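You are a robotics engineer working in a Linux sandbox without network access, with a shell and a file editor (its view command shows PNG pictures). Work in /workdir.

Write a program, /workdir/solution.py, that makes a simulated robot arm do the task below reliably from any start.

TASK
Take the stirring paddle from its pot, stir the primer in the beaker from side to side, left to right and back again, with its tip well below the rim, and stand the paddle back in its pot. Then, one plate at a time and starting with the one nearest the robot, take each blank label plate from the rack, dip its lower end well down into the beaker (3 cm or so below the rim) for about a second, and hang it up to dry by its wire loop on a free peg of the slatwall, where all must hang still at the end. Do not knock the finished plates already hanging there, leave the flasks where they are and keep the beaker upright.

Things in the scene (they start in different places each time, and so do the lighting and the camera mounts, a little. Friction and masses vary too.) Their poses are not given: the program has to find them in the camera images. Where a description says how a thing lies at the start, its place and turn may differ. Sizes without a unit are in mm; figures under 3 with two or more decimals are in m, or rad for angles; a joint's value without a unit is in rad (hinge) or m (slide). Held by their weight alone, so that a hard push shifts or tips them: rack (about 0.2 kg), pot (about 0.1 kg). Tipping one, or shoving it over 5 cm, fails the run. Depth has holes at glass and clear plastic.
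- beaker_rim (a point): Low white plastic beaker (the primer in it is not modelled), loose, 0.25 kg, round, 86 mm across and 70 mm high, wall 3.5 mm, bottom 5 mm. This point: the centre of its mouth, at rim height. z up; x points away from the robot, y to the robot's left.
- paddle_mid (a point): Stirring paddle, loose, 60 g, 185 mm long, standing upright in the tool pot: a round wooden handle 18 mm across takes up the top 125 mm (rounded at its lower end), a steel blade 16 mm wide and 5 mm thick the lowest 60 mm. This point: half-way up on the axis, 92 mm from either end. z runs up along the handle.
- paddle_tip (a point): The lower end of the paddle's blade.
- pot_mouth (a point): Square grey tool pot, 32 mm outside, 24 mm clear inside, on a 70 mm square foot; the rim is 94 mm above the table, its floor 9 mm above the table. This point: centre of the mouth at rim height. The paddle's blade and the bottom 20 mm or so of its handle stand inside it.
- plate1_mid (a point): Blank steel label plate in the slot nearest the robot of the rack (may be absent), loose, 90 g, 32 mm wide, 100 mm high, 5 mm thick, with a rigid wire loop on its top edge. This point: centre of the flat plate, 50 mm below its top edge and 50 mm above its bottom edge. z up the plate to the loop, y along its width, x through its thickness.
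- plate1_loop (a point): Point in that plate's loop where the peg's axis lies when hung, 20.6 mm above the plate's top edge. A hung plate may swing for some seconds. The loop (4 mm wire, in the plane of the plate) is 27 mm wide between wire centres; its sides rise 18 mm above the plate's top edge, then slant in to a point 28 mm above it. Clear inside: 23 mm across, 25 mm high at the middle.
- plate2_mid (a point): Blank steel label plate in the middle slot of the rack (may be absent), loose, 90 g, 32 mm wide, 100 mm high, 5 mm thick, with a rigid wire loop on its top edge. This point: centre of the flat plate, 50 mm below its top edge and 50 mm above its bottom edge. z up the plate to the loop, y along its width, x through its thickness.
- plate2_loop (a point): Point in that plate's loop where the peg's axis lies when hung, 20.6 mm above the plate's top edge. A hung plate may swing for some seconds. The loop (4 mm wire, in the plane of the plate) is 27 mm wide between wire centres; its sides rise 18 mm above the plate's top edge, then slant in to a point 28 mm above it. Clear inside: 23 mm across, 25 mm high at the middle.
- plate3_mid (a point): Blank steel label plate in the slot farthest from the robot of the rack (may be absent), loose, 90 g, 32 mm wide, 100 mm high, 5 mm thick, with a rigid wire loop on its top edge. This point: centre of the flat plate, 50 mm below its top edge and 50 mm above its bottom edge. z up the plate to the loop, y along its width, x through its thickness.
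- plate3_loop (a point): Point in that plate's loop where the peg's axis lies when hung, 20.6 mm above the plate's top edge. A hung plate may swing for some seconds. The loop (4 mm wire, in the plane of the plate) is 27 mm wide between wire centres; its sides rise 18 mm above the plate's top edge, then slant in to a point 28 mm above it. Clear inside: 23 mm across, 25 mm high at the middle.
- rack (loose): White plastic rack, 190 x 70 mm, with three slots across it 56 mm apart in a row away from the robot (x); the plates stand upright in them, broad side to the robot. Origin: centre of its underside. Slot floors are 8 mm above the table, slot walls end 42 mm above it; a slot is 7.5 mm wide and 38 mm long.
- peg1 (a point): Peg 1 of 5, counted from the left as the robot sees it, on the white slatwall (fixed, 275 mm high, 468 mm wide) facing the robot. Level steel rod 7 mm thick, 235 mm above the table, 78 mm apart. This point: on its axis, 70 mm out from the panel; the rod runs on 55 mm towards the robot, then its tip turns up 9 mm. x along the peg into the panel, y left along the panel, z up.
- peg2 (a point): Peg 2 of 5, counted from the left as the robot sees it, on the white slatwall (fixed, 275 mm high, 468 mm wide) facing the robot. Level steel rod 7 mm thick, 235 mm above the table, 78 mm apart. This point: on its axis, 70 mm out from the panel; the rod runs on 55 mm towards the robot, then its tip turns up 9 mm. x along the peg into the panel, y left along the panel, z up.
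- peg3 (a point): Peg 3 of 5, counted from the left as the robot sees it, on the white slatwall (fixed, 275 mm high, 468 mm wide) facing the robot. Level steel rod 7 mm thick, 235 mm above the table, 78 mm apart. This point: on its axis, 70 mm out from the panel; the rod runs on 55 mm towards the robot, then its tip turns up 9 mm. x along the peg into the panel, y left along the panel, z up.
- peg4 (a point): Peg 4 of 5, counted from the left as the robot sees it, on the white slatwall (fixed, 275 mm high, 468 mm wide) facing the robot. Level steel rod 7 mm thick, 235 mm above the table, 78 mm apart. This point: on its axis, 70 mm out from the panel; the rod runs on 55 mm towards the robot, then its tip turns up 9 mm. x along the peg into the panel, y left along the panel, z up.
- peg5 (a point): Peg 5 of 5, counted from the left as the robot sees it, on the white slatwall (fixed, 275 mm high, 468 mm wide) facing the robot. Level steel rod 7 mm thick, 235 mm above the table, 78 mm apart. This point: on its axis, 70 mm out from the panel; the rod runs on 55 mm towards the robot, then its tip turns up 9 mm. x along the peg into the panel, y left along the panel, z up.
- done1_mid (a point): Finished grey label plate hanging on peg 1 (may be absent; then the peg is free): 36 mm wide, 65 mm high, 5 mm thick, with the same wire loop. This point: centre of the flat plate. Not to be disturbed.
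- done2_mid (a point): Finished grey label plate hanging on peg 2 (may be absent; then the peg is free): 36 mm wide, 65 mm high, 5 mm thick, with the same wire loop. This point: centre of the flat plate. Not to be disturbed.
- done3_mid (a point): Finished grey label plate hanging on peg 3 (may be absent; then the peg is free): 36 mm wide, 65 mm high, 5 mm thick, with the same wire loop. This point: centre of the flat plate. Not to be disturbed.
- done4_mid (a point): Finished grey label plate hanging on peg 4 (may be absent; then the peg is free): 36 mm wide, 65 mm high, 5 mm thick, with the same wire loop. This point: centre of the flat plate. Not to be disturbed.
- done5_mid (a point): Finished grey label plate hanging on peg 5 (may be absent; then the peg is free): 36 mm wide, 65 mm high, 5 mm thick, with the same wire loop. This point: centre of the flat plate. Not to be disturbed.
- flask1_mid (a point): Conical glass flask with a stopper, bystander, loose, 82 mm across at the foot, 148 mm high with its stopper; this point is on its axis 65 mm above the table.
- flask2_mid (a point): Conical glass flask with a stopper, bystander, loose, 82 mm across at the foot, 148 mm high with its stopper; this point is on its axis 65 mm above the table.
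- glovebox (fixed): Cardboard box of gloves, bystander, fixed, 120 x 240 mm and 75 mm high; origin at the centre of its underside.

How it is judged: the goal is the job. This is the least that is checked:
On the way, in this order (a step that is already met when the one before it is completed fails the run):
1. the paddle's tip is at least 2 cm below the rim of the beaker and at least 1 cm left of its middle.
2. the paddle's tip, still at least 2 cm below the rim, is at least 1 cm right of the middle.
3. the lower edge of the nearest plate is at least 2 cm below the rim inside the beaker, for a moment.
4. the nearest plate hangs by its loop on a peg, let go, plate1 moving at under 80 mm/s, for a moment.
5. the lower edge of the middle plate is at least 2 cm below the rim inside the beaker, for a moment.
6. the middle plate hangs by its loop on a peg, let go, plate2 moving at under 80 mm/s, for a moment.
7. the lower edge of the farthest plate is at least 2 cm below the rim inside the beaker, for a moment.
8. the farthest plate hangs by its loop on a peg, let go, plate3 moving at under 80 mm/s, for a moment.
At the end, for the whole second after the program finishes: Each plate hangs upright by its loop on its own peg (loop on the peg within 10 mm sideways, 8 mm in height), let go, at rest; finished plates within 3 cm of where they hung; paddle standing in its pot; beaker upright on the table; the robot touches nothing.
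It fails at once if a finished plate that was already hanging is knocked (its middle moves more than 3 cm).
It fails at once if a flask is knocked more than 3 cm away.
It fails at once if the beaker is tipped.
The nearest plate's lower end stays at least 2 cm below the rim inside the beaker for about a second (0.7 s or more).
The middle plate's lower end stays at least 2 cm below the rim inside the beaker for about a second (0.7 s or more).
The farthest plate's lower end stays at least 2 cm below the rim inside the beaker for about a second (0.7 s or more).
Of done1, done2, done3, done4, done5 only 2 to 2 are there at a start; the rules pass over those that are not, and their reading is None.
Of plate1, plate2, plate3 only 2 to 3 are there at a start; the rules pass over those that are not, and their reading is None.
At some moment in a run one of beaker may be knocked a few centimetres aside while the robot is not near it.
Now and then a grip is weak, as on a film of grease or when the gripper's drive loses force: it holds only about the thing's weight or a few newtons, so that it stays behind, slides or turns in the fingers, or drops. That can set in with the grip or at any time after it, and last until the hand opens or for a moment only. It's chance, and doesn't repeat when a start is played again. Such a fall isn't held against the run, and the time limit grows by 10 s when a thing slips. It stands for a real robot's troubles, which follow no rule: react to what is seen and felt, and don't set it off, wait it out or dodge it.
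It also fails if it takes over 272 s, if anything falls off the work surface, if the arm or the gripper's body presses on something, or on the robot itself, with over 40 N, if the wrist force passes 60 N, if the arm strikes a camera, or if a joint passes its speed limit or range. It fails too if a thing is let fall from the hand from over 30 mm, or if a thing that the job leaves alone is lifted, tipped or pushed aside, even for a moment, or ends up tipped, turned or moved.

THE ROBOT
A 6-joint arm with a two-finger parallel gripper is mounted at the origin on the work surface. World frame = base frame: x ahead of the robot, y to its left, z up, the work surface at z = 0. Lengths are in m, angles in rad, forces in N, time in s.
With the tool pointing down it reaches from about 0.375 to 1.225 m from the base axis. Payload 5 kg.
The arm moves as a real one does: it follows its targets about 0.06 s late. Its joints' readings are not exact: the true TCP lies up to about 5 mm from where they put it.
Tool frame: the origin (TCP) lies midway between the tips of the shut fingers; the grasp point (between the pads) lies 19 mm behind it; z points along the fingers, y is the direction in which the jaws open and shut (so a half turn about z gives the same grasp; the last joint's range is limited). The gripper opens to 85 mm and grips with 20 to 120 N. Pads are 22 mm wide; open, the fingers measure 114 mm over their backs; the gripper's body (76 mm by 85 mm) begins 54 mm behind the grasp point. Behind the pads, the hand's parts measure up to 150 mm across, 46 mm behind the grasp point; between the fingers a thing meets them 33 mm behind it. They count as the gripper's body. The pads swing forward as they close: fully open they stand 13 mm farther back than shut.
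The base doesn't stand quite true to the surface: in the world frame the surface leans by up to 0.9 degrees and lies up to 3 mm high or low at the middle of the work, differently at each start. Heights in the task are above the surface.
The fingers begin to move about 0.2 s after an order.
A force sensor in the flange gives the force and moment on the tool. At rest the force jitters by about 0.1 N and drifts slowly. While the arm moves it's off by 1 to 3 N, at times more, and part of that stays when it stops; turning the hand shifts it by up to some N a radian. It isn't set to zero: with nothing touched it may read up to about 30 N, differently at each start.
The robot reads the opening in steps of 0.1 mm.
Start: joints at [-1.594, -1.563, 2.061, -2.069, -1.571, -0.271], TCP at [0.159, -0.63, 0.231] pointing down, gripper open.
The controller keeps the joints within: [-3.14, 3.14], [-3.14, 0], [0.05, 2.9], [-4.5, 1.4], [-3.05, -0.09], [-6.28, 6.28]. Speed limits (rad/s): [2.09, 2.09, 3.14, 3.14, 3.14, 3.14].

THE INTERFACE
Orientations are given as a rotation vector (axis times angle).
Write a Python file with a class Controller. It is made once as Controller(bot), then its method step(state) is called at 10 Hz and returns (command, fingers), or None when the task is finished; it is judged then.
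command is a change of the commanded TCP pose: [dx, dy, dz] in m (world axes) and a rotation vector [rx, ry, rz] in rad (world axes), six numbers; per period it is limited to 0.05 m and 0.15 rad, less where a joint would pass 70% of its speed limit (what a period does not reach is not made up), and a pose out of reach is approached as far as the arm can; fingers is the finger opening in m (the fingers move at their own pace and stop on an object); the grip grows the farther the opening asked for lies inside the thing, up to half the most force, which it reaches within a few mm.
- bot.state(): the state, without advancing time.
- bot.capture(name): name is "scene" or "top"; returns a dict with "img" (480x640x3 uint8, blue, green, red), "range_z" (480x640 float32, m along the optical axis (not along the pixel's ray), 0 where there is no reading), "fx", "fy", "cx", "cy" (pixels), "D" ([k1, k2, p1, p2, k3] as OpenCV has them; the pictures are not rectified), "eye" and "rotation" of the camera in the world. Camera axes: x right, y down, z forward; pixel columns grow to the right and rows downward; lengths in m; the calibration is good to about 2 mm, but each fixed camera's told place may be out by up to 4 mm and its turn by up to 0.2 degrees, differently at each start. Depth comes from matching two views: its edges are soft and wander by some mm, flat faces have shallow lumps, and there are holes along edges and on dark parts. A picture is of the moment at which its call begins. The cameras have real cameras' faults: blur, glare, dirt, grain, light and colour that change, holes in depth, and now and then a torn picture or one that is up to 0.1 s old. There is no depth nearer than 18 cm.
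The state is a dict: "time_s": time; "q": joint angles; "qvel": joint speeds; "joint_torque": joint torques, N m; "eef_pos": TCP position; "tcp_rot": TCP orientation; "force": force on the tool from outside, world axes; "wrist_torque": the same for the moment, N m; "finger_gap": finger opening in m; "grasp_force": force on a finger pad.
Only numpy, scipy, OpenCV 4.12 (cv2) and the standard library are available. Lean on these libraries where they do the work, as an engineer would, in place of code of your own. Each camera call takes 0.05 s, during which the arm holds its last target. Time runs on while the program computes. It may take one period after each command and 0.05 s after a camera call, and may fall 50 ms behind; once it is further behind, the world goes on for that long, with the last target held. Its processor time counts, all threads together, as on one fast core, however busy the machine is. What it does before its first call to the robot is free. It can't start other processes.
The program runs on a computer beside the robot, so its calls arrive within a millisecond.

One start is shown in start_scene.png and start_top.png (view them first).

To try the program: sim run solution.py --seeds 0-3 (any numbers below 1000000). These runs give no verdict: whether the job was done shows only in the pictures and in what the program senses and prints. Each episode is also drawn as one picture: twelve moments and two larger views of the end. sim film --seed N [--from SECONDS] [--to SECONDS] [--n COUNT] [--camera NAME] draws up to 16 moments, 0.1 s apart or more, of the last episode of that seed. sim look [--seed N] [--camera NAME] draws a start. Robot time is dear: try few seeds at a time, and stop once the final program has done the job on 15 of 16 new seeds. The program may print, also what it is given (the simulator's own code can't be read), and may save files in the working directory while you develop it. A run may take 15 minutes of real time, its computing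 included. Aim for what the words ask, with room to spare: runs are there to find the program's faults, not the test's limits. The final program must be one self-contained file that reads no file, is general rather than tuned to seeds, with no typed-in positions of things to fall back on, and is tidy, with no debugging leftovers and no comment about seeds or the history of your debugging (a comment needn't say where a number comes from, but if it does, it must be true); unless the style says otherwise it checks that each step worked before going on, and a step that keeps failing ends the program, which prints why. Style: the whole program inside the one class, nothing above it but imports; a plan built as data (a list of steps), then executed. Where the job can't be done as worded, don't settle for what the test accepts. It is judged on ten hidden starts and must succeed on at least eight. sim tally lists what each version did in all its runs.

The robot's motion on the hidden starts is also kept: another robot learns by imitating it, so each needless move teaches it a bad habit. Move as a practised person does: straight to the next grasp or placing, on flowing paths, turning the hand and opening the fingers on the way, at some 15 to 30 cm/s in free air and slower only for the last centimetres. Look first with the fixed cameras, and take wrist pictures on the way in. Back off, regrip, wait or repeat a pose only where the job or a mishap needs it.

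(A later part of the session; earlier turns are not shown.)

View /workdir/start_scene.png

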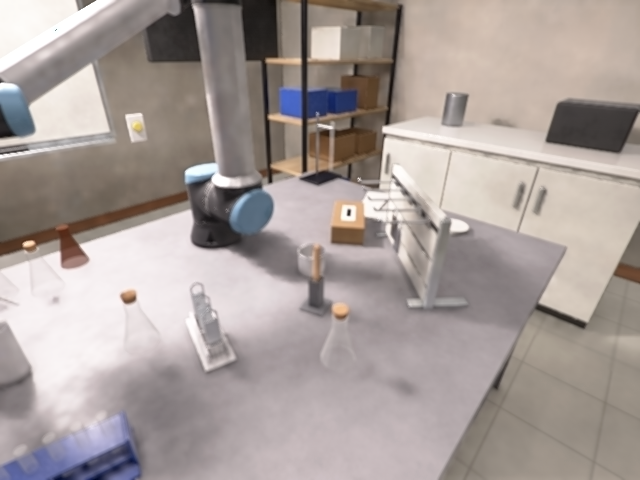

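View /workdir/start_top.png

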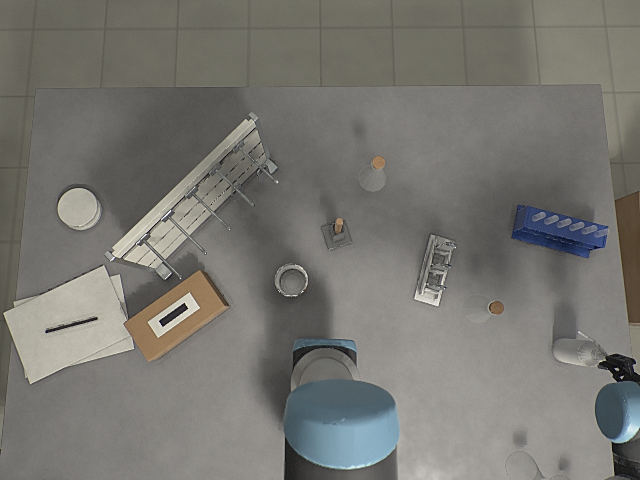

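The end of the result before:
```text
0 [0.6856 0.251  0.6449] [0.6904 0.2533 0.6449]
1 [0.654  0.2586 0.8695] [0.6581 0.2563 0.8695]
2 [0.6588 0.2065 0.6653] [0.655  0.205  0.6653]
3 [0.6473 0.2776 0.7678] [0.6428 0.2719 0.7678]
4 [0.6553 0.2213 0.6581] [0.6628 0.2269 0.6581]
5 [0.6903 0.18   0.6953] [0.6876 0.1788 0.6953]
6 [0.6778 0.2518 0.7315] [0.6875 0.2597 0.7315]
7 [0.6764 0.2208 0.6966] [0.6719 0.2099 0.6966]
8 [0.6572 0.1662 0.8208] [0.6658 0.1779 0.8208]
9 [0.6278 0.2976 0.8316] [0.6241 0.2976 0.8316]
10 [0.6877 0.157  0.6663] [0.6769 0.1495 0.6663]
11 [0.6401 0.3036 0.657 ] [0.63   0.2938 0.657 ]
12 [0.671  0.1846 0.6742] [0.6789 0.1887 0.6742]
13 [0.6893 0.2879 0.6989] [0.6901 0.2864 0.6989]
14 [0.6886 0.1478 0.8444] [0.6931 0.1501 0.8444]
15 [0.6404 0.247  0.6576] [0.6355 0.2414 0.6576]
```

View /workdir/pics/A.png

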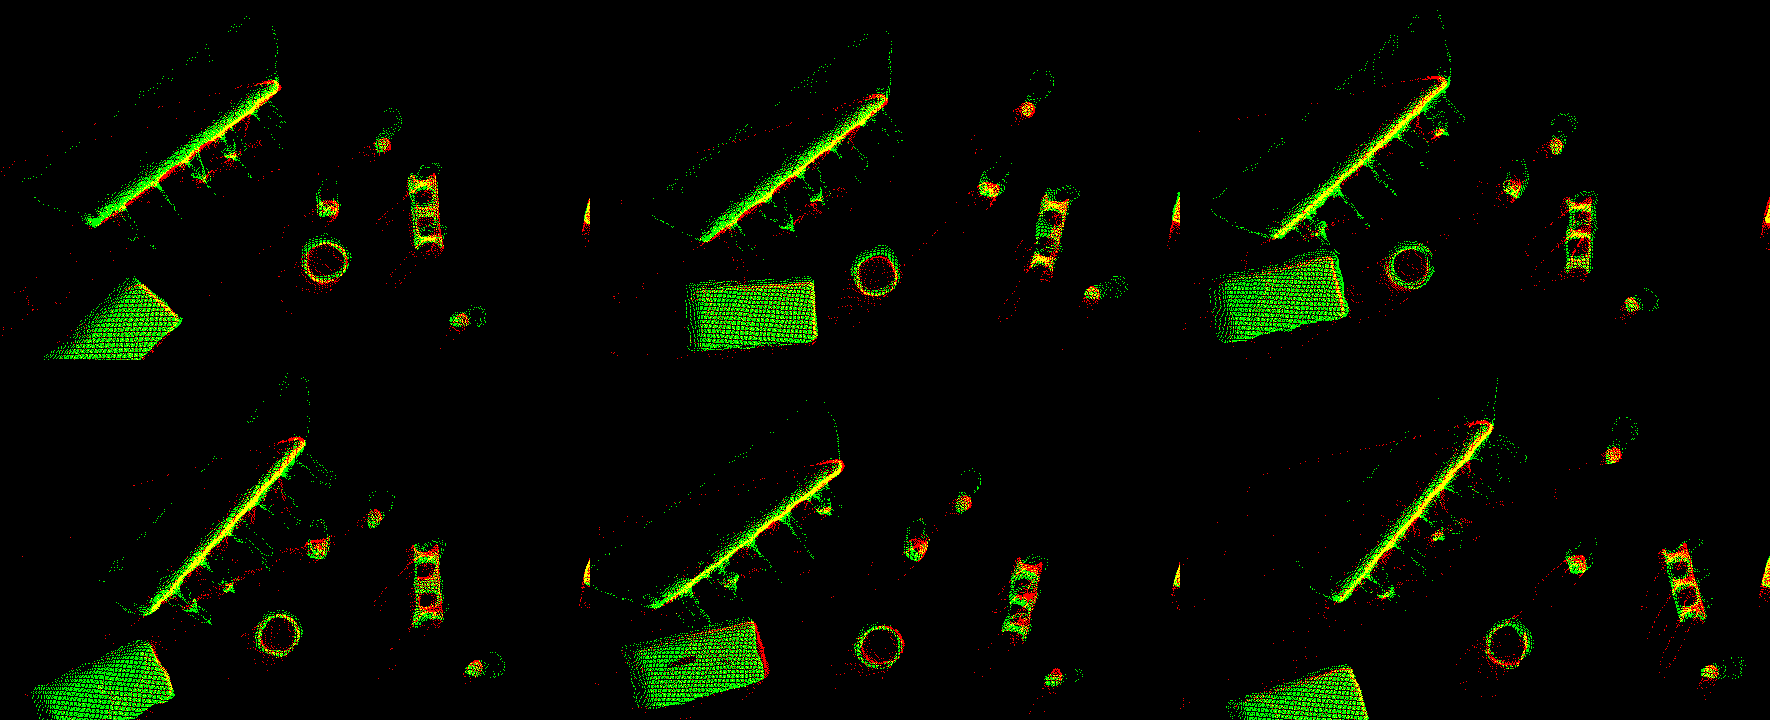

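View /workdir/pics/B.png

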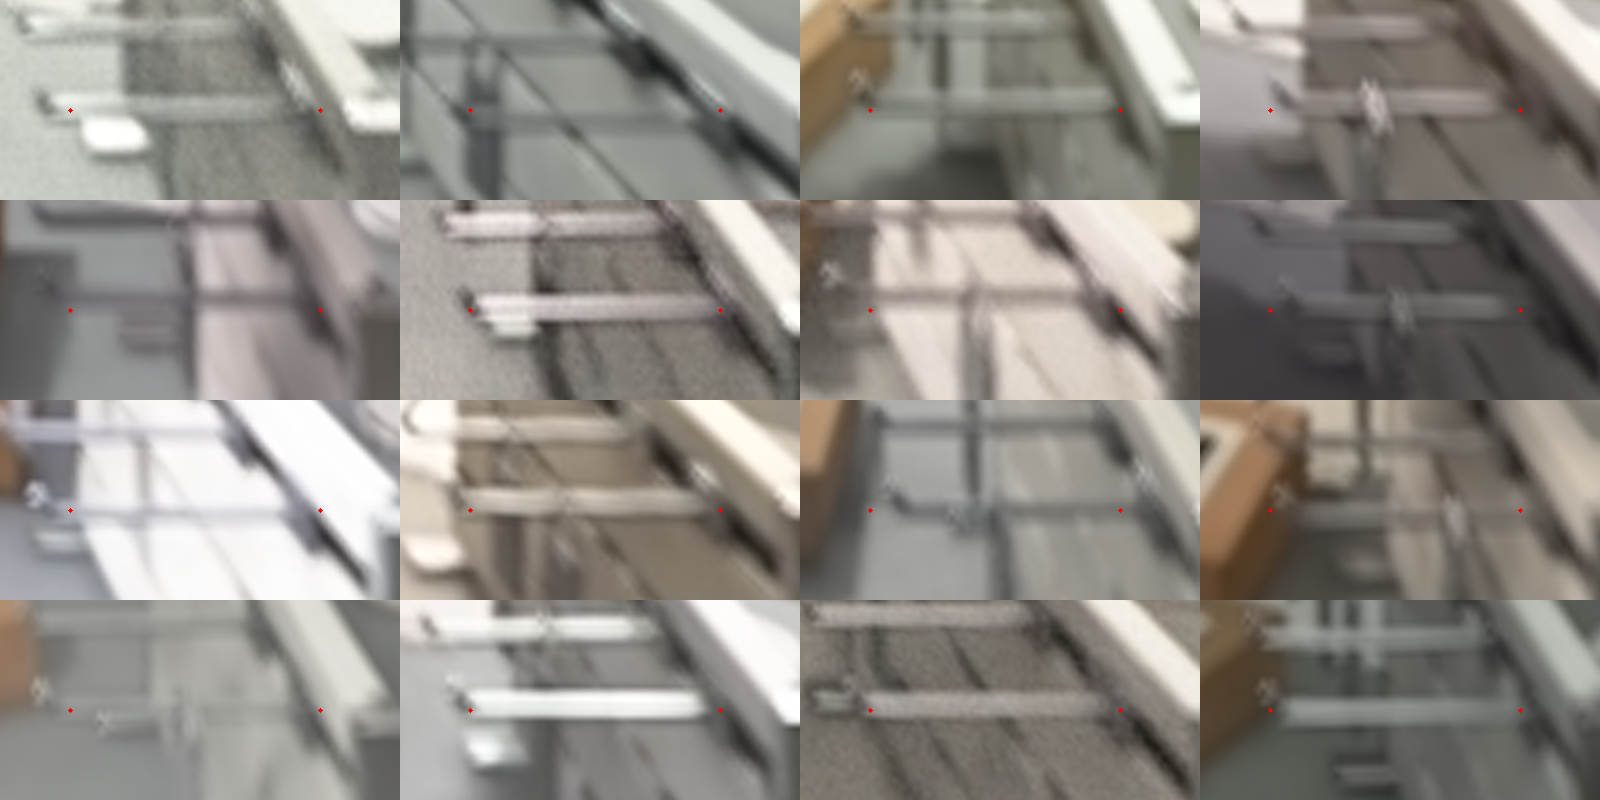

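```bash
cd /workdir; python3 - <<'E'
s=open('dev/p1.py').read()
a=s.index('    def fit_edges'); b=s.index('    @staticmethod\n    def shade')
s=s[:a]+'''    def fit_edges(self, view, image, pieces, guess, spans):
        """Pose near the guess, within (dx, dy, dyaw), at which the model's edges best match the picture's."""
        image = cv2.GaussianBlur(image, (0, 0), 0.7)
        slopes = [cv2.Sobel(image, cv2.CV_32F, *order, ksize=1) for order in ((1, 0), (0, 1))]
        spans = np.array(spans, float)
        for count in (9, 5, 5, 5):
            steps = self.grid(*(np.linspace(-s, s, count if s else 1) for s in spans))
            poses = guess @ np.array([self.frame(x, y, 0, yaw) for x, y, yaw in steps])
            points = pieces @ poses[:, None, :3, :3].swapaxes(2, 3) + poses[:, None, None, :3, 3]
            u, v, _ = self.project(view, points)
            du, dv = u[..., -1:] - u[..., :1], v[..., -1:] - v[..., :1]
            gu, gv = (ndimage.map_coordinates(s, [v, u], order=1) for s in slopes)
            across = ((gu * dv - gv * du) / np.hypot(du, dv)).mean(-1)
            guess = poses[np.argmax(np.sqrt(np.abs(across) + 0.02).mean(-1))]
            spans *= 2 / (count - 1)
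        return guess

'''+s[b:]
a=s.index('        guess = (*(centre')
s=s[:a]+'''        guess = self.frame(*(centre + face * normal), 0, yaw)
        rods = np.vstack([self.outline([(-0.115, y + side, 0.235), (-0.02, y + side, 0.235)], False)
                          for y in 0.078 * np.arange(-2, 3) for side in (-0.0038, 0.0038)])
        return self.fit_edges(top, self.shade(top), rods, guess, (0, 0.012, 0))

    def find_beaker(self, views):
        seen = self.raster(self.slab(views, 0.025, 0.08))
        radius = np.hypot(*np.mgrid[-32:33, -32:33]) * self.CELL
        ring = np.abs(radius - 0.041) < 0.006
        clear = (radius < 0.028) | ((radius > 0.054) & (radius < 0.064))
        votes = cv2.filter2D(seen, -1, ring / ring.sum() - 2 * clear / clear.sum(), borderType=cv2.BORDER_CONSTANT)
        cell = np.unravel_index(np.argmax(votes), votes.shape)
        return self.frame(*self.cell_place(cell)), votes.max()

    def find_rack(self, views):
        for blob in self.blobs(self.slab(views, 0.022, 0.05), 0.004):
            centre = np.mean(blob[:, :2], 0)
            spread, axes = np.linalg.eigh(np.cov(blob[:, :2].T))
            if len(blob)>200 and 0.033 < spread[1] ** 0.5 < 0.06 and 0.009 < spread[0] ** 0.5 < 0.022:
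                break
        else:
            raise self.Mishap("no rack in sight")
        axis = axes[:, 1] * np.sign(axes[:, 1] @ centre)
        guess = self.frame(*centre, 0, np.arctan2(axis[1], axis[0]))
        local = self.apply(np.linalg.inv(guess), blob)
        guess = guess @ self.frame(*np.percentile(local[:, :2], [3, 97], axis=0).mean(0))
        self.g=guess
        return self.fit_edges(views[0], self.shade(views[0]), self.rectangle(0.095, 0.035, 0.006), guess, (0.01, 0.006, 0.06))

    def find_wood(self, views, low, high):
        return self.blobs(np.vstack([self.cloud(v)[self.in_area(self.cloud(v), low, high) & (self.woodiness(v) > 0.1)] for v in views]))
'''
open('dev/p1.py','w').write(s)
E
cat > dev/t2.py <<'E'
from t1 import *
np.set_printoptions(precision=4,suppress=True,linewidth=200)
def ortho(c,v,F,z,hx,hy,res=.0005):
    X,Y=np.meshgrid(np.arange(hx[1],hx[0],-res),np.arange(hy[1],hy[0],-res),indexing='ij')
    u,vv,_=c.project(v,c.apply(F,np.dstack([X,Y,X*0+z])))
    a=cv2.remap(v['img'],u.astype('f4'),vv.astype('f4'),cv2.INTER_CUBIC); return (a-a.mean())/a.std()*45+128
xy=lambda F:np.array([F[0,3],F[1,3],np.arctan2(F[1,0],F[0,0])])
if __name__=='__main__':
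  W=[];Rk=[];W2=[]
  for s in range(16):
    c,V=load(s); t=time.process_time(); w=c.find_wall(V[0]); b,q=c.find_beaker(V); r=c.find_rack(V)
    pd=c.find_wood(V,.16,.2); fl=c.find_wood(V,.13,.155)
    print(s,xy(w),xy(b)[:2],round(q,2),[round(c.find_beaker([v])[1],2) for v in V],xy(r),xy(np.linalg.inv(c.g)@r),[(len(k),np.median(k,0)) for k in pd],[len(k) for k in fl],round(time.process_time()-t,2))
    print('   pegs',np.array([[c.presence([v],c.apply(w,c.grid([-.07],y+np.linspace(-.014,.014,8),np.linspace(.155,.205,10)))) for y in .078*np.arange(2,-3,-1)] for v in V]).round(2).tolist(),
     'slots',np.array([[c.presence([v],c.apply(r,c.grid([x],np.linspace(-.012,.012,8),np.linspace(.06,.1,10)))) for x in (-.056,0,.056)] for v in V]).round(2).tolist())
    W.append(ortho(c,V[0],w,.235,(-.16,.08),(-.26,.26)));W2.append(ortho(c,V[0],w,.275,(-.16,.08),(-.26,.26))); Rk.append(ortho(c,V[0],r,.006,(-.11,.11),(-.055,.055)))
  cv2.imwrite('pics/A.png',np.clip(np.vstack([np.mean(W,0),np.mean(W2,0)]),0,255).astype('u1'))
  cv2.imwrite('pics/B.png',np.clip(np.vstack([np.hstack(Rk[:8]),np.hstack(Rk[8:])]),0,255).astype('u1'))
E
python3 dev/t2.py
```

View /workdir/pics/A.png

View /workdir/pics/B.png

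```text
0 [0.6862 0.2501 0.6449] [ 0.477 -0.031] 0.48 [np.float32(0.33), np.float32(0.29)] [ 0.5774 -0.2285  0.0922] [-0.      0.0026 -0.0131] [(40, array([ 0.5833, -0.0343,  0.1795], dtype=float32))] [214, 199, 15, 1, 1] 0.31
   pegs [[-0.83, -0.65, -0.69, -0.64, -0.81], [-0.69, -0.82, -0.64, -0.8, -0.88]] slots [[0.91, -0.91, 0.9], [0.86, -0.91, 0.13]]
1 [0.6526 0.2598 0.8695] [0.427 0.087] 0.35 [np.float32(0.32), np.float32(0.22)] [ 0.542  -0.3477  0.2838] [-0.0053  0.0067  0.0281] [(91, array([ 0.6187, -0.022 ,  0.1759], dtype=float32))] [218, 198, 51] 0.26
   pegs [[-0.75, 0.6, -0.84, -0.09, -0.87], [-0.62, 0.53, -0.84, 0.0, -0.91]] slots [[0.88, 0.59, 0.88], [0.9, 0.79, 0.84]]
2 [0.6581 0.2074 0.6653] [0.453 0.047] 0.5 [np.float32(0.41), np.float32(0.25)] [ 0.5375 -0.2976 -0.2367] [-0.0003  0.0013 -0.0338] [(124, array([ 0.6202, -0.1806,  0.1772], dtype=float32)), (2, array([ 0.5934, -0.1496,  0.1698], dtype=float32))] [312, 265, 87, 1] 0.2
   pegs [[-0.83, 0.76, 0.58, -0.84, -0.85], [0.0, 0.0, 0.6, -0.87, -0.91]] slots [[0.87, -0.91, 0.91], [0.83, -0.8, 0.82]]
3 [0.6479 0.277  0.7678] [0.427 0.139] 0.46 [np.float32(0.4), np.float32(0.13)] [ 0.5143 -0.1793 -0.246 ] [-0.     -0.0006 -0.0187] [(88, array([0.5379, 0.0088, 0.176 ], dtype=float32)), (1, array([0.5333, 0.386 , 0.1631], dtype=float32)), (1, array([0.6266, 0.2919, 0.1605], dtype=float32)), (1, array([0.6446, 0.263 , 0.1812], dtype=float32))] [200, 195, 42, 2, 2, 2, 2, 2, 2, 1, 1, 1] 0.2
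   pegs [[0.47, -0.84, -0.85, -0.7, 0.27], [-0.67, -0.83, -0.76, -0.38, -0.83]] slots [[-0.9, 0.86, 0.85], [-0.88, 0.85, 0.9]]
4 [0.6553 0.2213 0.6581] [0.443 0.085] 0.48 [np.float32(0.37), np.float32(0.27)] [ 0.5368 -0.259  -0.1697] [-0.0044 -0.0006 -0.0337] [(98, array([ 0.5938, -0.0149,  0.1771], dtype=float32))] [249, 190, 49] 0.22
   pegs [[-0.14, -0.81, -0.78, -0.77, -0.65], [-0.27, -0.68, -0.84, -0.88, -0.91]] slots [[0.89, 0.82, -0.88], [0.89, 0.91, -0.91]]
5 [0.6895 0.1808 0.6953] [ 0.415 -0.069] 0.48 [np.float32(0.34), np.float32(0.26)] [ 0.4673 -0.3425  0.1205] [-0.0022  0.0019  0.0188] [(95, array([ 0.6214, -0.1509,  0.1753], dtype=float32))] [265, 254, 50] 0.2
   pegs [[-0.83, 0.11, -0.81, 0.59, -0.88], [-0.11, -0.83, -0.43, 0.7, -0.91]] slots [[-0.9, 0.88, 0.85], [-0.91, 0.89, 0.91]]
6 [0.6783 0.2513 0.7315] [0.465 0.161] 0.4 [np.float32(0.4), np.float32(0.16)] [ 0.5299 -0.1807 -0.0494] [-0.0003 -0.0019 -0.0038] [(93, array([ 0.6209, -0.0487,  0.1793], dtype=float32)), (4, array([ 0.6017, -0.0175,  0.1746], dtype=float32)), (2, array([0.5338, 0.2718, 0.1929], dtype=float32)), (1, array([0.5428, 0.2471, 0.1976], dtype=float32))] [238, 208, 48, 1, 1, 1] 0.21
   pegs [[-0.7, -0.72, -0.76, -0.81, -0.29], [-0.81, -0.74, -0.83, -0.88, -0.65]] slots [[-0.91, 0.88, 0.9], [-0.91, 0.82, 0.81]]
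7 [0.6798 0.2167 0.6966] [0.427 0.015] 0.52 [np.float32(0.38), np.float32(0.3)] [ 0.5167 -0.2162  0.0011] [-0.0028  0.0008 -0.0225] [(94, array([ 0.5927, -0.0578,  0.1772], dtype=float32)), (1, array([ 0.5675, -0.0082,  0.1622], dtype=float32))] [244, 237, 64] 0.2
   pegs [[0.75, -0.7, -0.82, -0.84, 0.6], [0.61, -0.71, -0.83, -0.5, 0.82]] slots [[0.9, 0.87, 0.91], [0.91, 0.86, 0.88]]
8 [0.6561 0.1673 0.8208] [0.451 0.063] 0.44 [np.float32(0.35), np.float32(0.22)] [ 0.5476 -0.2348  0.0637] [-0.0047 -0.0004  0.045 ] [(87, array([ 0.6224, -0.0162,  0.1745], dtype=float32))] [215, 200, 67, 1, 1] 0.22
   pegs [[-0.59, 0.11, -0.85, -0.86, -0.88], [-0.2, -0.25, -0.79, -0.86, -0.91]] slots [[0.89, -0.9, 0.9], [0.91, -0.91, 0.9]]
9 [0.6256 0.2996 0.8316] [0.425 0.125] 0.29 [np.float32(0.2), np.float32(0.16)] [ 0.5287 -0.3445 -0.2471] [ 0.0007  0.0035 -0.0675] [(78, array([ 0.5658, -0.083 ,  0.1774], dtype=float32))] [244, 48, 1, 1, 1, 1] 0.2
   pegs [[-0.85, -0.8, -0.84, 0.78, 0.82], [-0.68, -0.75, -0.72, 0.69, -0.27]] slots [[0.9, 0.89, 0.84], [0.83, 0.84, 0.9]]
10 [0.6873 0.1575 0.6663] [0.455 0.039] 0.4 [np.float32(0.33), np.float32(0.18)] [ 0.4818 -0.334   0.1018] [-0.0056  0.0006 -0.0131] [(66, array([ 0.596 , -0.0757,  0.176 ], dtype=float32))] [292, 231, 61] 0.21
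   pegs [[-0.83, -0.81, 0.13, -0.83, 0.6], [-0.76, -0.84, 0.0, -0.6, 0.65]] slots [[-0.91, 0.78, 0.8], [-0.91, 0.88, 0.9]]
11 [0.641  0.3024 0.657 ] [0.427 0.039] 0.43 [np.float32(0.28), np.float32(0.23)] [ 0.5205 -0.2421 -0.2268] [-0.0053  0.003  -0.0787] [(86, array([ 0.6241, -0.041 ,  0.179 ], dtype=float32)), (1, array([ 0.5967, -0.0099,  0.1705], dtype=float32))] [253, 186, 64] 0.21
   pegs [[-0.68, -0.73, -0.83, -0.8, -0.78], [-0.71, -0.74, -0.74, -0.87, -0.91]] slots [[0.9, 0.87, 0.87], [0.88, 0.89, 0.91]]
12 [0.6675 0.1889 0.6742] [0.465 0.021] 0.48 [np.float32(0.39), np.float32(0.2)] [ 0.5503 -0.2906  0.172 ] [-0.0025  0.0002 -0.0113] [(112, array([ 0.5976, -0.1419,  0.1766], dtype=float32))] [296, 196, 62, 1] 0.2
   pegs [[0.75, -0.8, -0.81, -0.73, -0.84], [0.55, -0.85, -0.86, -0.87, -0.27]] slots [[0.82, 0.85, 0.9], [0.91, 0.91, 0.91]]
13 [0.6905 0.2864 0.6989] [0.417 0.151] 0.47 [np.float32(0.36), np.float32(0.22)] [ 0.525  -0.1698 -0.1672] [ 0.0009  0.0017 -0.015 ] [(67, array([ 0.5001, -0.0351,  0.1736], dtype=float32))] [235, 195, 40, 7] 0.2
   pegs [[-0.77, -0.52, -0.81, 0.6, -0.77], [-0.78, -0.78, -0.8, 0.62, -0.91]] slots [[0.85, 0.88, 0.83], [0.89, 0.9, 0.83]]
14 [0.69   0.1466 0.8444] [ 0.431 -0.035] 0.48 [np.float32(0.32), np.float32(0.24)] [ 0.5515 -0.3811  0.2587] [-0.0012  0.0065 -0.0187] [(99, array([ 0.5929, -0.1769,  0.1773], dtype=float32))] [338, 286, 47, 5] 0.21
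   pegs [[-0.24, -0.85, -0.5, -0.85, -0.82], [-0.11, -0.8, -0.14, -0.87, -0.91]] slots [[0.32, 0.82, 0.72], [0.76, 0.79, 0.74]]
15 [0.6413 0.2458 0.6576] [0.445 0.101] 0.46 [np.float32(0.34), np.float32(0.22)] [ 0.5446 -0.3765 -0.1469] [-0.0037  0.0032 -0.0206] [(104, array([ 0.5313, -0.1393,  0.1771], dtype=float32)), (1, array([ 0.5023, -0.1123,  0.1709], dtype=float32))] [256, 247, 66] 0.22
   pegs [[-0.83, 0.39, 0.26, -0.67, -0.81], [-0.27, 0.68, 0.47, -0.79, -0.91]] slots [[0.89, 0.9, 0.9], [0.88, 0.89, 0.91]]
```

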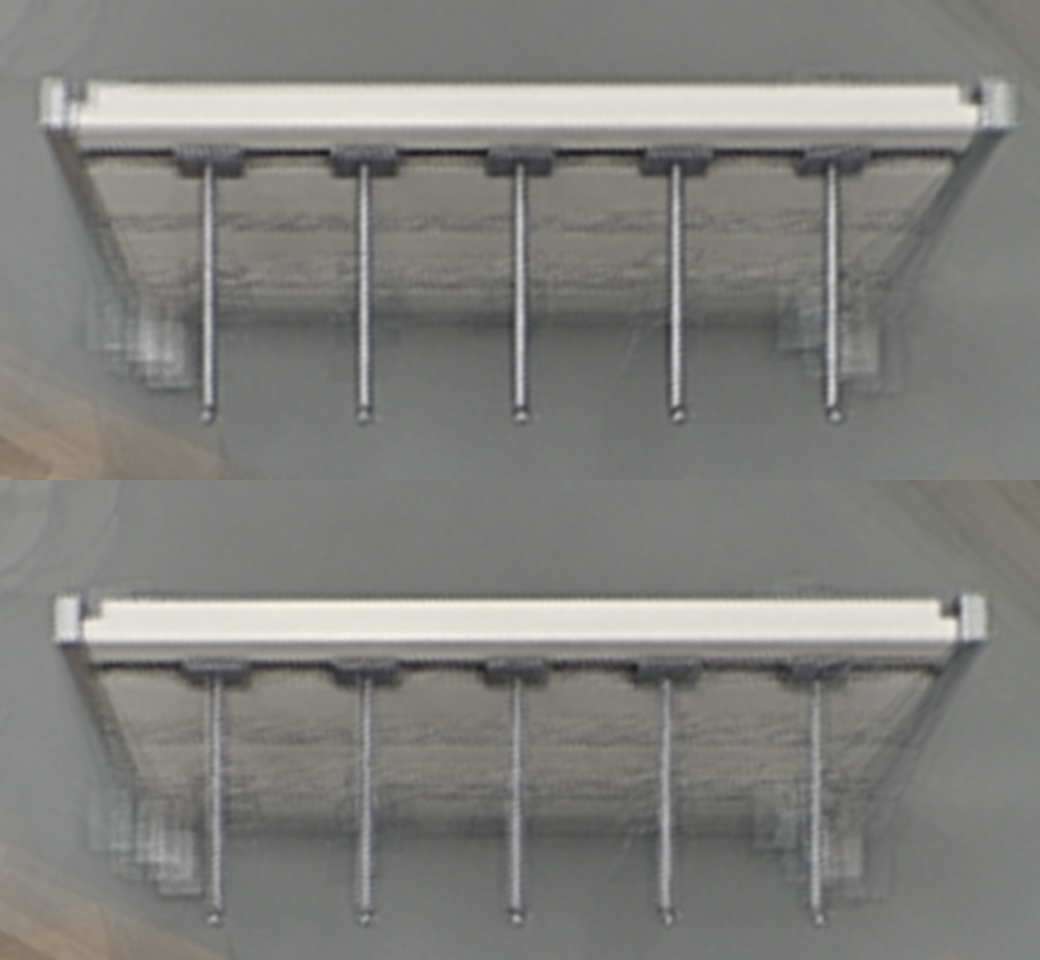

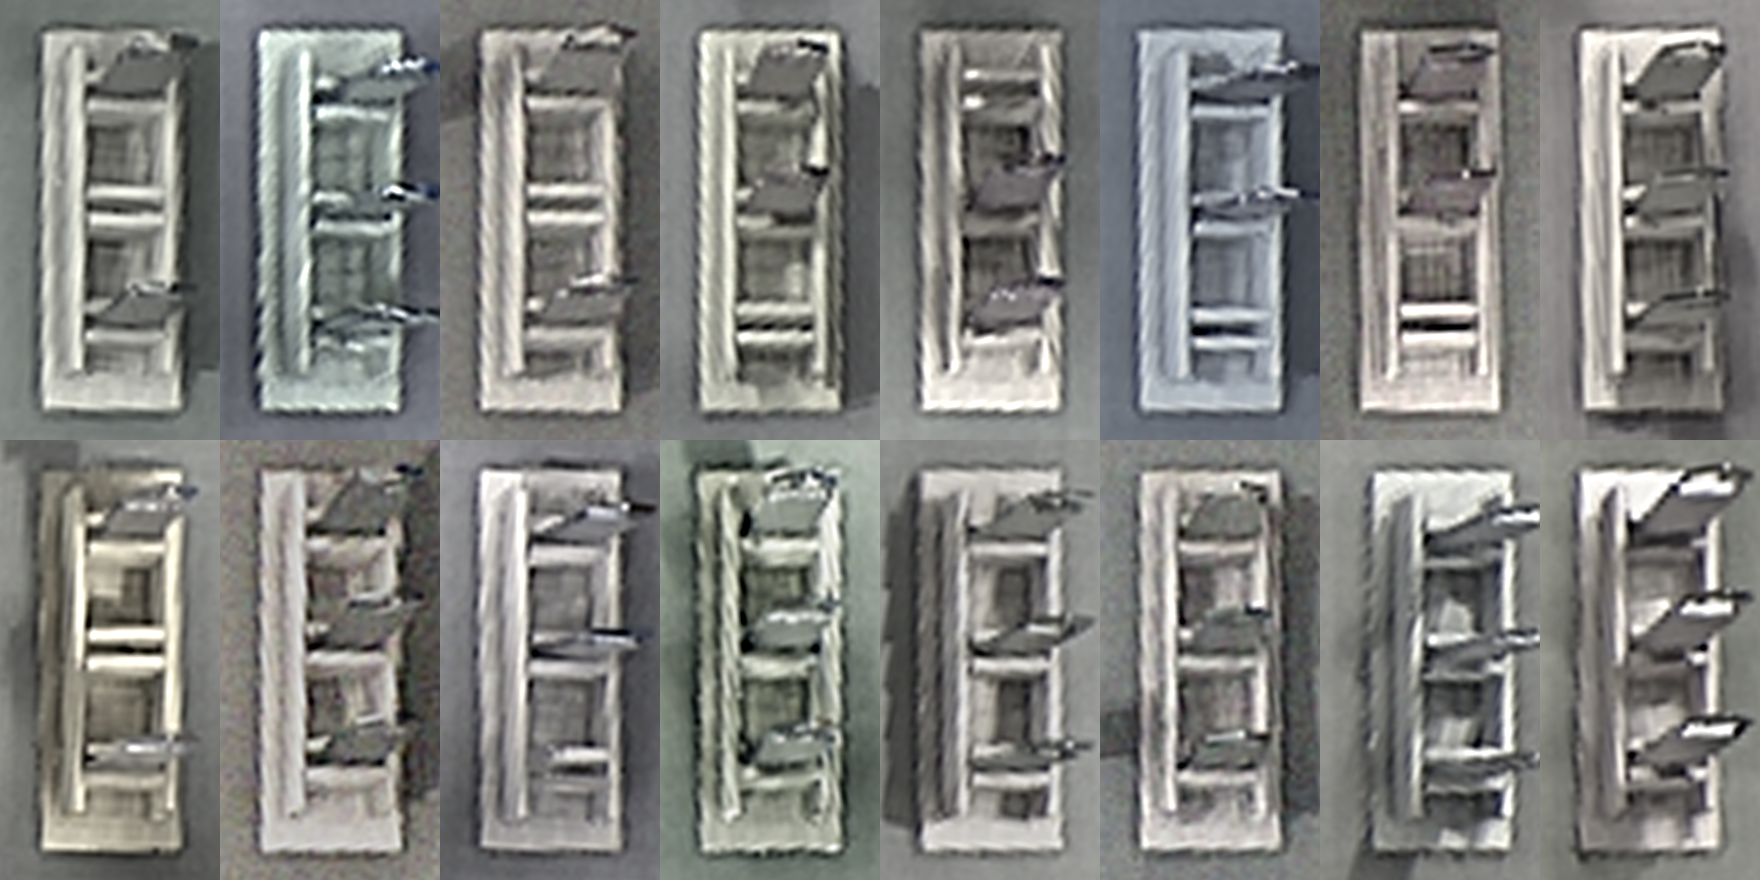

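```bash
cd /workdir; cat >> dev/p1.py <<'E'

    def find_paddle(self, views):
        blob = self.find_wood(views, 0.16, 0.2)[0]
        top = views[0]
        guess = self.frame(*np.median(blob[:, :2], 0))
        toward = guess[:2, 3] - top["pose"][:2, 3]
        guess = guess @ self.frame(0, 0, 0, np.arctan2(toward[1], toward[0]))
        edges = np.vstack([self.circle(0.009, 0.194, 8)[[0, 1, 6, 7]]] +
                          [self.outline([(0, side, 0.13), (0, side, 0.19)], False, 0.03) for side in (-0.009, 0.009)])
        self.g=guess
        handle = self.fit_edges(top, self.woodiness(top), edges, guess, (0.008, 0.008, 0))
        edges = np.vstack([self.rectangle(0.035, 0.035, 0.004), self.rectangle(0.016, 0.016, 0.094)])
        pot = self.fit_edges(top, self.shade(top), edges, handle, (0.006, 0.006, np.pi / 4))
        return handle, pot
E
cat > dev/t3.py <<'E'
from t2 import *
A=[];B=[]
for s in range(16):
    c,V=load(s); w=c.find_wall(V[0]); h,p=c.find_paddle(V); b,q=c.find_beaker(V)
    b2=c.fit_edges(V[0],c.shade(V[0]),np.vstack([c.circle(.043,.07),c.circle(.0385,.07)]),b,(.008,.008,0))
    print(s,xy(h),xy(np.linalg.inv(c.g)@h)*1000,xy(np.linalg.inv(h)@p)*1000,'in wall',xy(np.linalg.inv(w)@h)[:2],xy(np.linalg.inv(w)@b)[:2],(xy(b2)-xy(b))[:2]*1000)
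    print('   pegs',np.array([[max(c.presence(vs,c.apply(w,c.grid([x],y+np.linspace(-.014,.014,8),np.linspace(.155,.205,10)))) for x in np.arange(-.115,-.035,.005)) for y in .078*np.arange(2,-3,-1)] for vs in (V[:1],V[1:],V)]).round(2).tolist())
    a=ortho(c,V[0],h,.194,(-.05,.03),(-.03,.03),.00025); cv2.circle(a,(120,120),36,(255,0,0),1);A.append(a)
    a=ortho(c,V[0],p,.004,(-.05,.05),(-.05,.05),.0004167)[:240,:240].copy(); cv2.rectangle(a,(36,36),(204,204),(255,0,0),1);B.append(a)
cv2.imwrite('pics/A.png',np.clip(np.vstack([np.hstack(L[i:i+8]) for L in (A,B) for i in (0,8)]),0,255).astype('u1'))
W=c.cloud(V[0]);m=(abs(W[...,0]-.25)<.15)&(abs(W[...,1]+.6)<.15)&(W[...,2]<.3)
o=cv2.applyColorMap(np.clip(np.nan_to_num(W[...,2])/.32*255,0,255).astype('u1'),cv2.COLORMAP_TURBO)
W=c.cloud(V[1]);o2=cv2.applyColorMap(np.clip(np.nan_to_num(W[...,2])/.32*255,0,255).astype('u1'),cv2.COLORMAP_TURBO)
cv2.imwrite('pics/B.png',np.vstack([np.hstack([o,V[0]['img']]),np.hstack([o2,V[1]['img']])]).astype('u1'))
E
python3 dev/t3.py
```

View /workdir/pics/A.png

View /workdir/pics/B.png

```text
0 [ 0.583  -0.035  -0.1006] [-0.25 -0.75 -0.  ] [  4.3527  -1.7205 196.3495] in wall [-0.2539 -0.1658] [-0.3362 -0.0989] [-1.5  1.5]
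   pegs [[-0.73, -0.65, 0.77, 0.71, -0.75], [-0.69, 0.0, 0.78, 0.83, -0.87], [-0.84, -0.76, 0.77, 0.73, -0.9]]
1 [ 0.6103 -0.0097 -0.0868] [-9.5 11.5  0. ] [  4.2993  -2.085  294.5243] in wall [-0.2332 -0.1416] [-0.2775  0.0608] [-2.25  5.  ]
   pegs [[-0.64, 0.73, -0.7, 0.67, -0.86], [-0.27, 0.53, -0.53, 0.82, -0.88], [-0.71, 0.76, -0.8, 0.81, -0.93]]
2 [ 0.623  -0.1785 -0.5601] [1.25 3.25 0.  ] [  5.5402  -0.3832 343.6117] in wall [-0.2658 -0.2819] [-0.2603  0.0004] [ 0. -1.]
   pegs [[-0.8, 0.76, 0.81, -0.74, -0.78], [0.0, 0.76, 0.8, -0.85, -0.91], [-0.78, 0.76, 0.78, -0.88, -0.91]]
3 [0.5387 0.0094 0.0334] [ 0.75  0.5  -0.  ] [ -2.2597  -1.7057 -24.5437] in wall [-0.2644 -0.1167] [-0.2548  0.0541] [-1.5 -1. ]
   pegs [[0.81, -0.62, -0.71, -0.68, 0.83], [0.65, -0.58, -0.71, -0.2, 0.86], [0.83, -0.7, -0.85, -0.71, 0.92]]
4 [ 0.5928 -0.0151 -0.0117] [-1.   -0.25 -0.  ] [  1.5632  -0.1765 343.6117] in wall [-0.194  -0.1488] [-0.2513  0.0221] [-1. -4.]
   pegs [[0.86, -0.65, -0.71, 0.73, -0.65], [0.52, -0.68, 0.09, 0.8, -0.88], [0.82, -0.77, -0.7, 0.83, -0.86]]
5 [ 0.6167 -0.1451 -0.4723] [-6.75  3.   -0.  ] [ 3.545  -2.0818 73.6311] in wall [-0.2647 -0.2036] [-0.3708 -0.016 ] [ 0.25 -1.5 ]
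   pegs [[-0.78, 0.79, -0.8, 0.76, -0.87], [-0.11, 0.79, 0.0, 0.83, -0.87], [-0.78, 0.85, -0.82, 0.79, -0.93]]
6 [ 0.6216 -0.0493 -0.1106] [ 0.75 -0.5  -0.  ] [   3.609     1.7111 -269.9806] in wall [-0.243  -0.1858] [-0.219   0.0753] [-1.75 -5.75]
   pegs [[0.84, -0.62, -0.6, -0.6, 0.8], [0.71, -0.6, -0.78, -0.33, 0.86], [0.86, -0.76, -0.76, -0.81, 0.9]]
7 [ 0.5895 -0.0545 -0.1649] [-3.75  2.75  0.  ] [  6.6249  -1.7581 220.8932] in wall [-0.2433 -0.1501] [-0.3233  0.0074] [ 0.   -2.25]
   pegs [[0.75, -0.7, -0.42, -0.71, 0.86], [0.68, -0.09, -0.74, -0.27, 0.91], [0.78, -0.71, -0.63, -0.74, 0.94]]
8 [ 0.6174 -0.0137 -0.0978] [-5.25  2.   -0.  ] [ 3.5535  2.4281 49.0874] in wall [-0.1588 -0.095 ] [-0.2161  0.079 ] [-4.75 -0.75]
   pegs [[0.77, 0.82, -0.68, -0.78, -0.86], [0.62, 0.74, -0.75, -0.83, -0.91], [0.78, 0.86, -0.79, -0.86, -0.94]]
9 [ 0.5658 -0.0786 -0.3021] [-1.25  4.25 -0.  ] [ 3.3658 -2.0627 49.0874] in wall [-0.3197 -0.2106] [-0.2642  0.0306] [ 3.25 -5.  ]
   pegs [[-0.83, -0.77, -0.78, 0.78, 0.82], [-0.65, -0.5, 0.0, 0.85, 0.88], [-0.86, -0.84, -0.84, 0.85, 0.84]]
10 [ 0.5924 -0.0737 -0.2596] [-4.  1. -0.] [  3.5141  -0.6624 196.3495] in wall [-0.2175 -0.1231] [-0.2559  0.0504] [-1.25 -4.  ]
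   pegs [[-0.6, -0.72, 0.74, -0.66, 0.8], [-0.59, 0.27, 0.73, -0.27, 0.9], [-0.73, -0.63, 0.82, -0.73, 0.92]]
11 [ 0.6186 -0.0312 -0.1047] [-6.5   9.25  0.  ] [  -0.3651    0.7122 -245.4369] in wall [-0.2215 -0.2504] [-0.3303 -0.0778] [-2.25  0.25]
   pegs [[-0.64, 0.83, -0.68, -0.65, 0.74], [-0.11, 0.71, -0.58, -0.68, 0.88], [-0.75, 0.88, -0.79, -0.75, 0.84]]
12 [ 0.5941 -0.1364 -0.4891] [-5.75  3.25 -0.  ] [ -1.536    0.8426 662.6797] in wall [-0.2605 -0.2083] [-0.263  -0.0048] [-4.   2.5]
   pegs [[0.75, -0.71, -0.79, -0.73, 0.87], [0.76, -0.64, -0.71, -0.65, 0.88], [0.77, -0.84, -0.89, -0.84, 0.87]]
13 [ 0.4992 -0.0306 -0.1931] [-1.75  4.25  0.  ] [ -1.5663  -3.8306 294.5243] in wall [-0.3505 -0.1195] [-0.2965  0.0723] [0.75 1.5 ]
   pegs [[-0.7, 0.81, -0.74, 0.65, -0.68], [0.0, 0.77, 0.0, 0.81, -0.86], [-0.8, 0.88, -0.77, 0.81, -0.83]]
14 [ 0.5901 -0.1725 -0.5679] [-4.75  2.25  0.  ] [ -1.2218  -0.5306 760.8545] in wall [-0.3048 -0.1372] [-0.3078  0.073 ] [-5.  2.]
   pegs [[0.83, -0.75, 0.73, -0.77, -0.81], [0.68, -0.38, 0.86, -0.82, -0.91], [0.73, -0.81, 0.89, -0.89, -0.92]]
15 [ 0.5292 -0.1351 -0.5513] [-4.   2.5  0. ] [ -2.7788   0.917  490.8739] in wall [-0.3215 -0.2329] [-0.2438  0.0054] [ 0.5  -1.75]
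   pegs [[-0.7, 0.81, 0.82, -0.6, -0.8], [0.0, 0.68, 0.77, -0.75, -0.91], [-0.7, 0.85, 0.89, -0.8, -0.92]]
```

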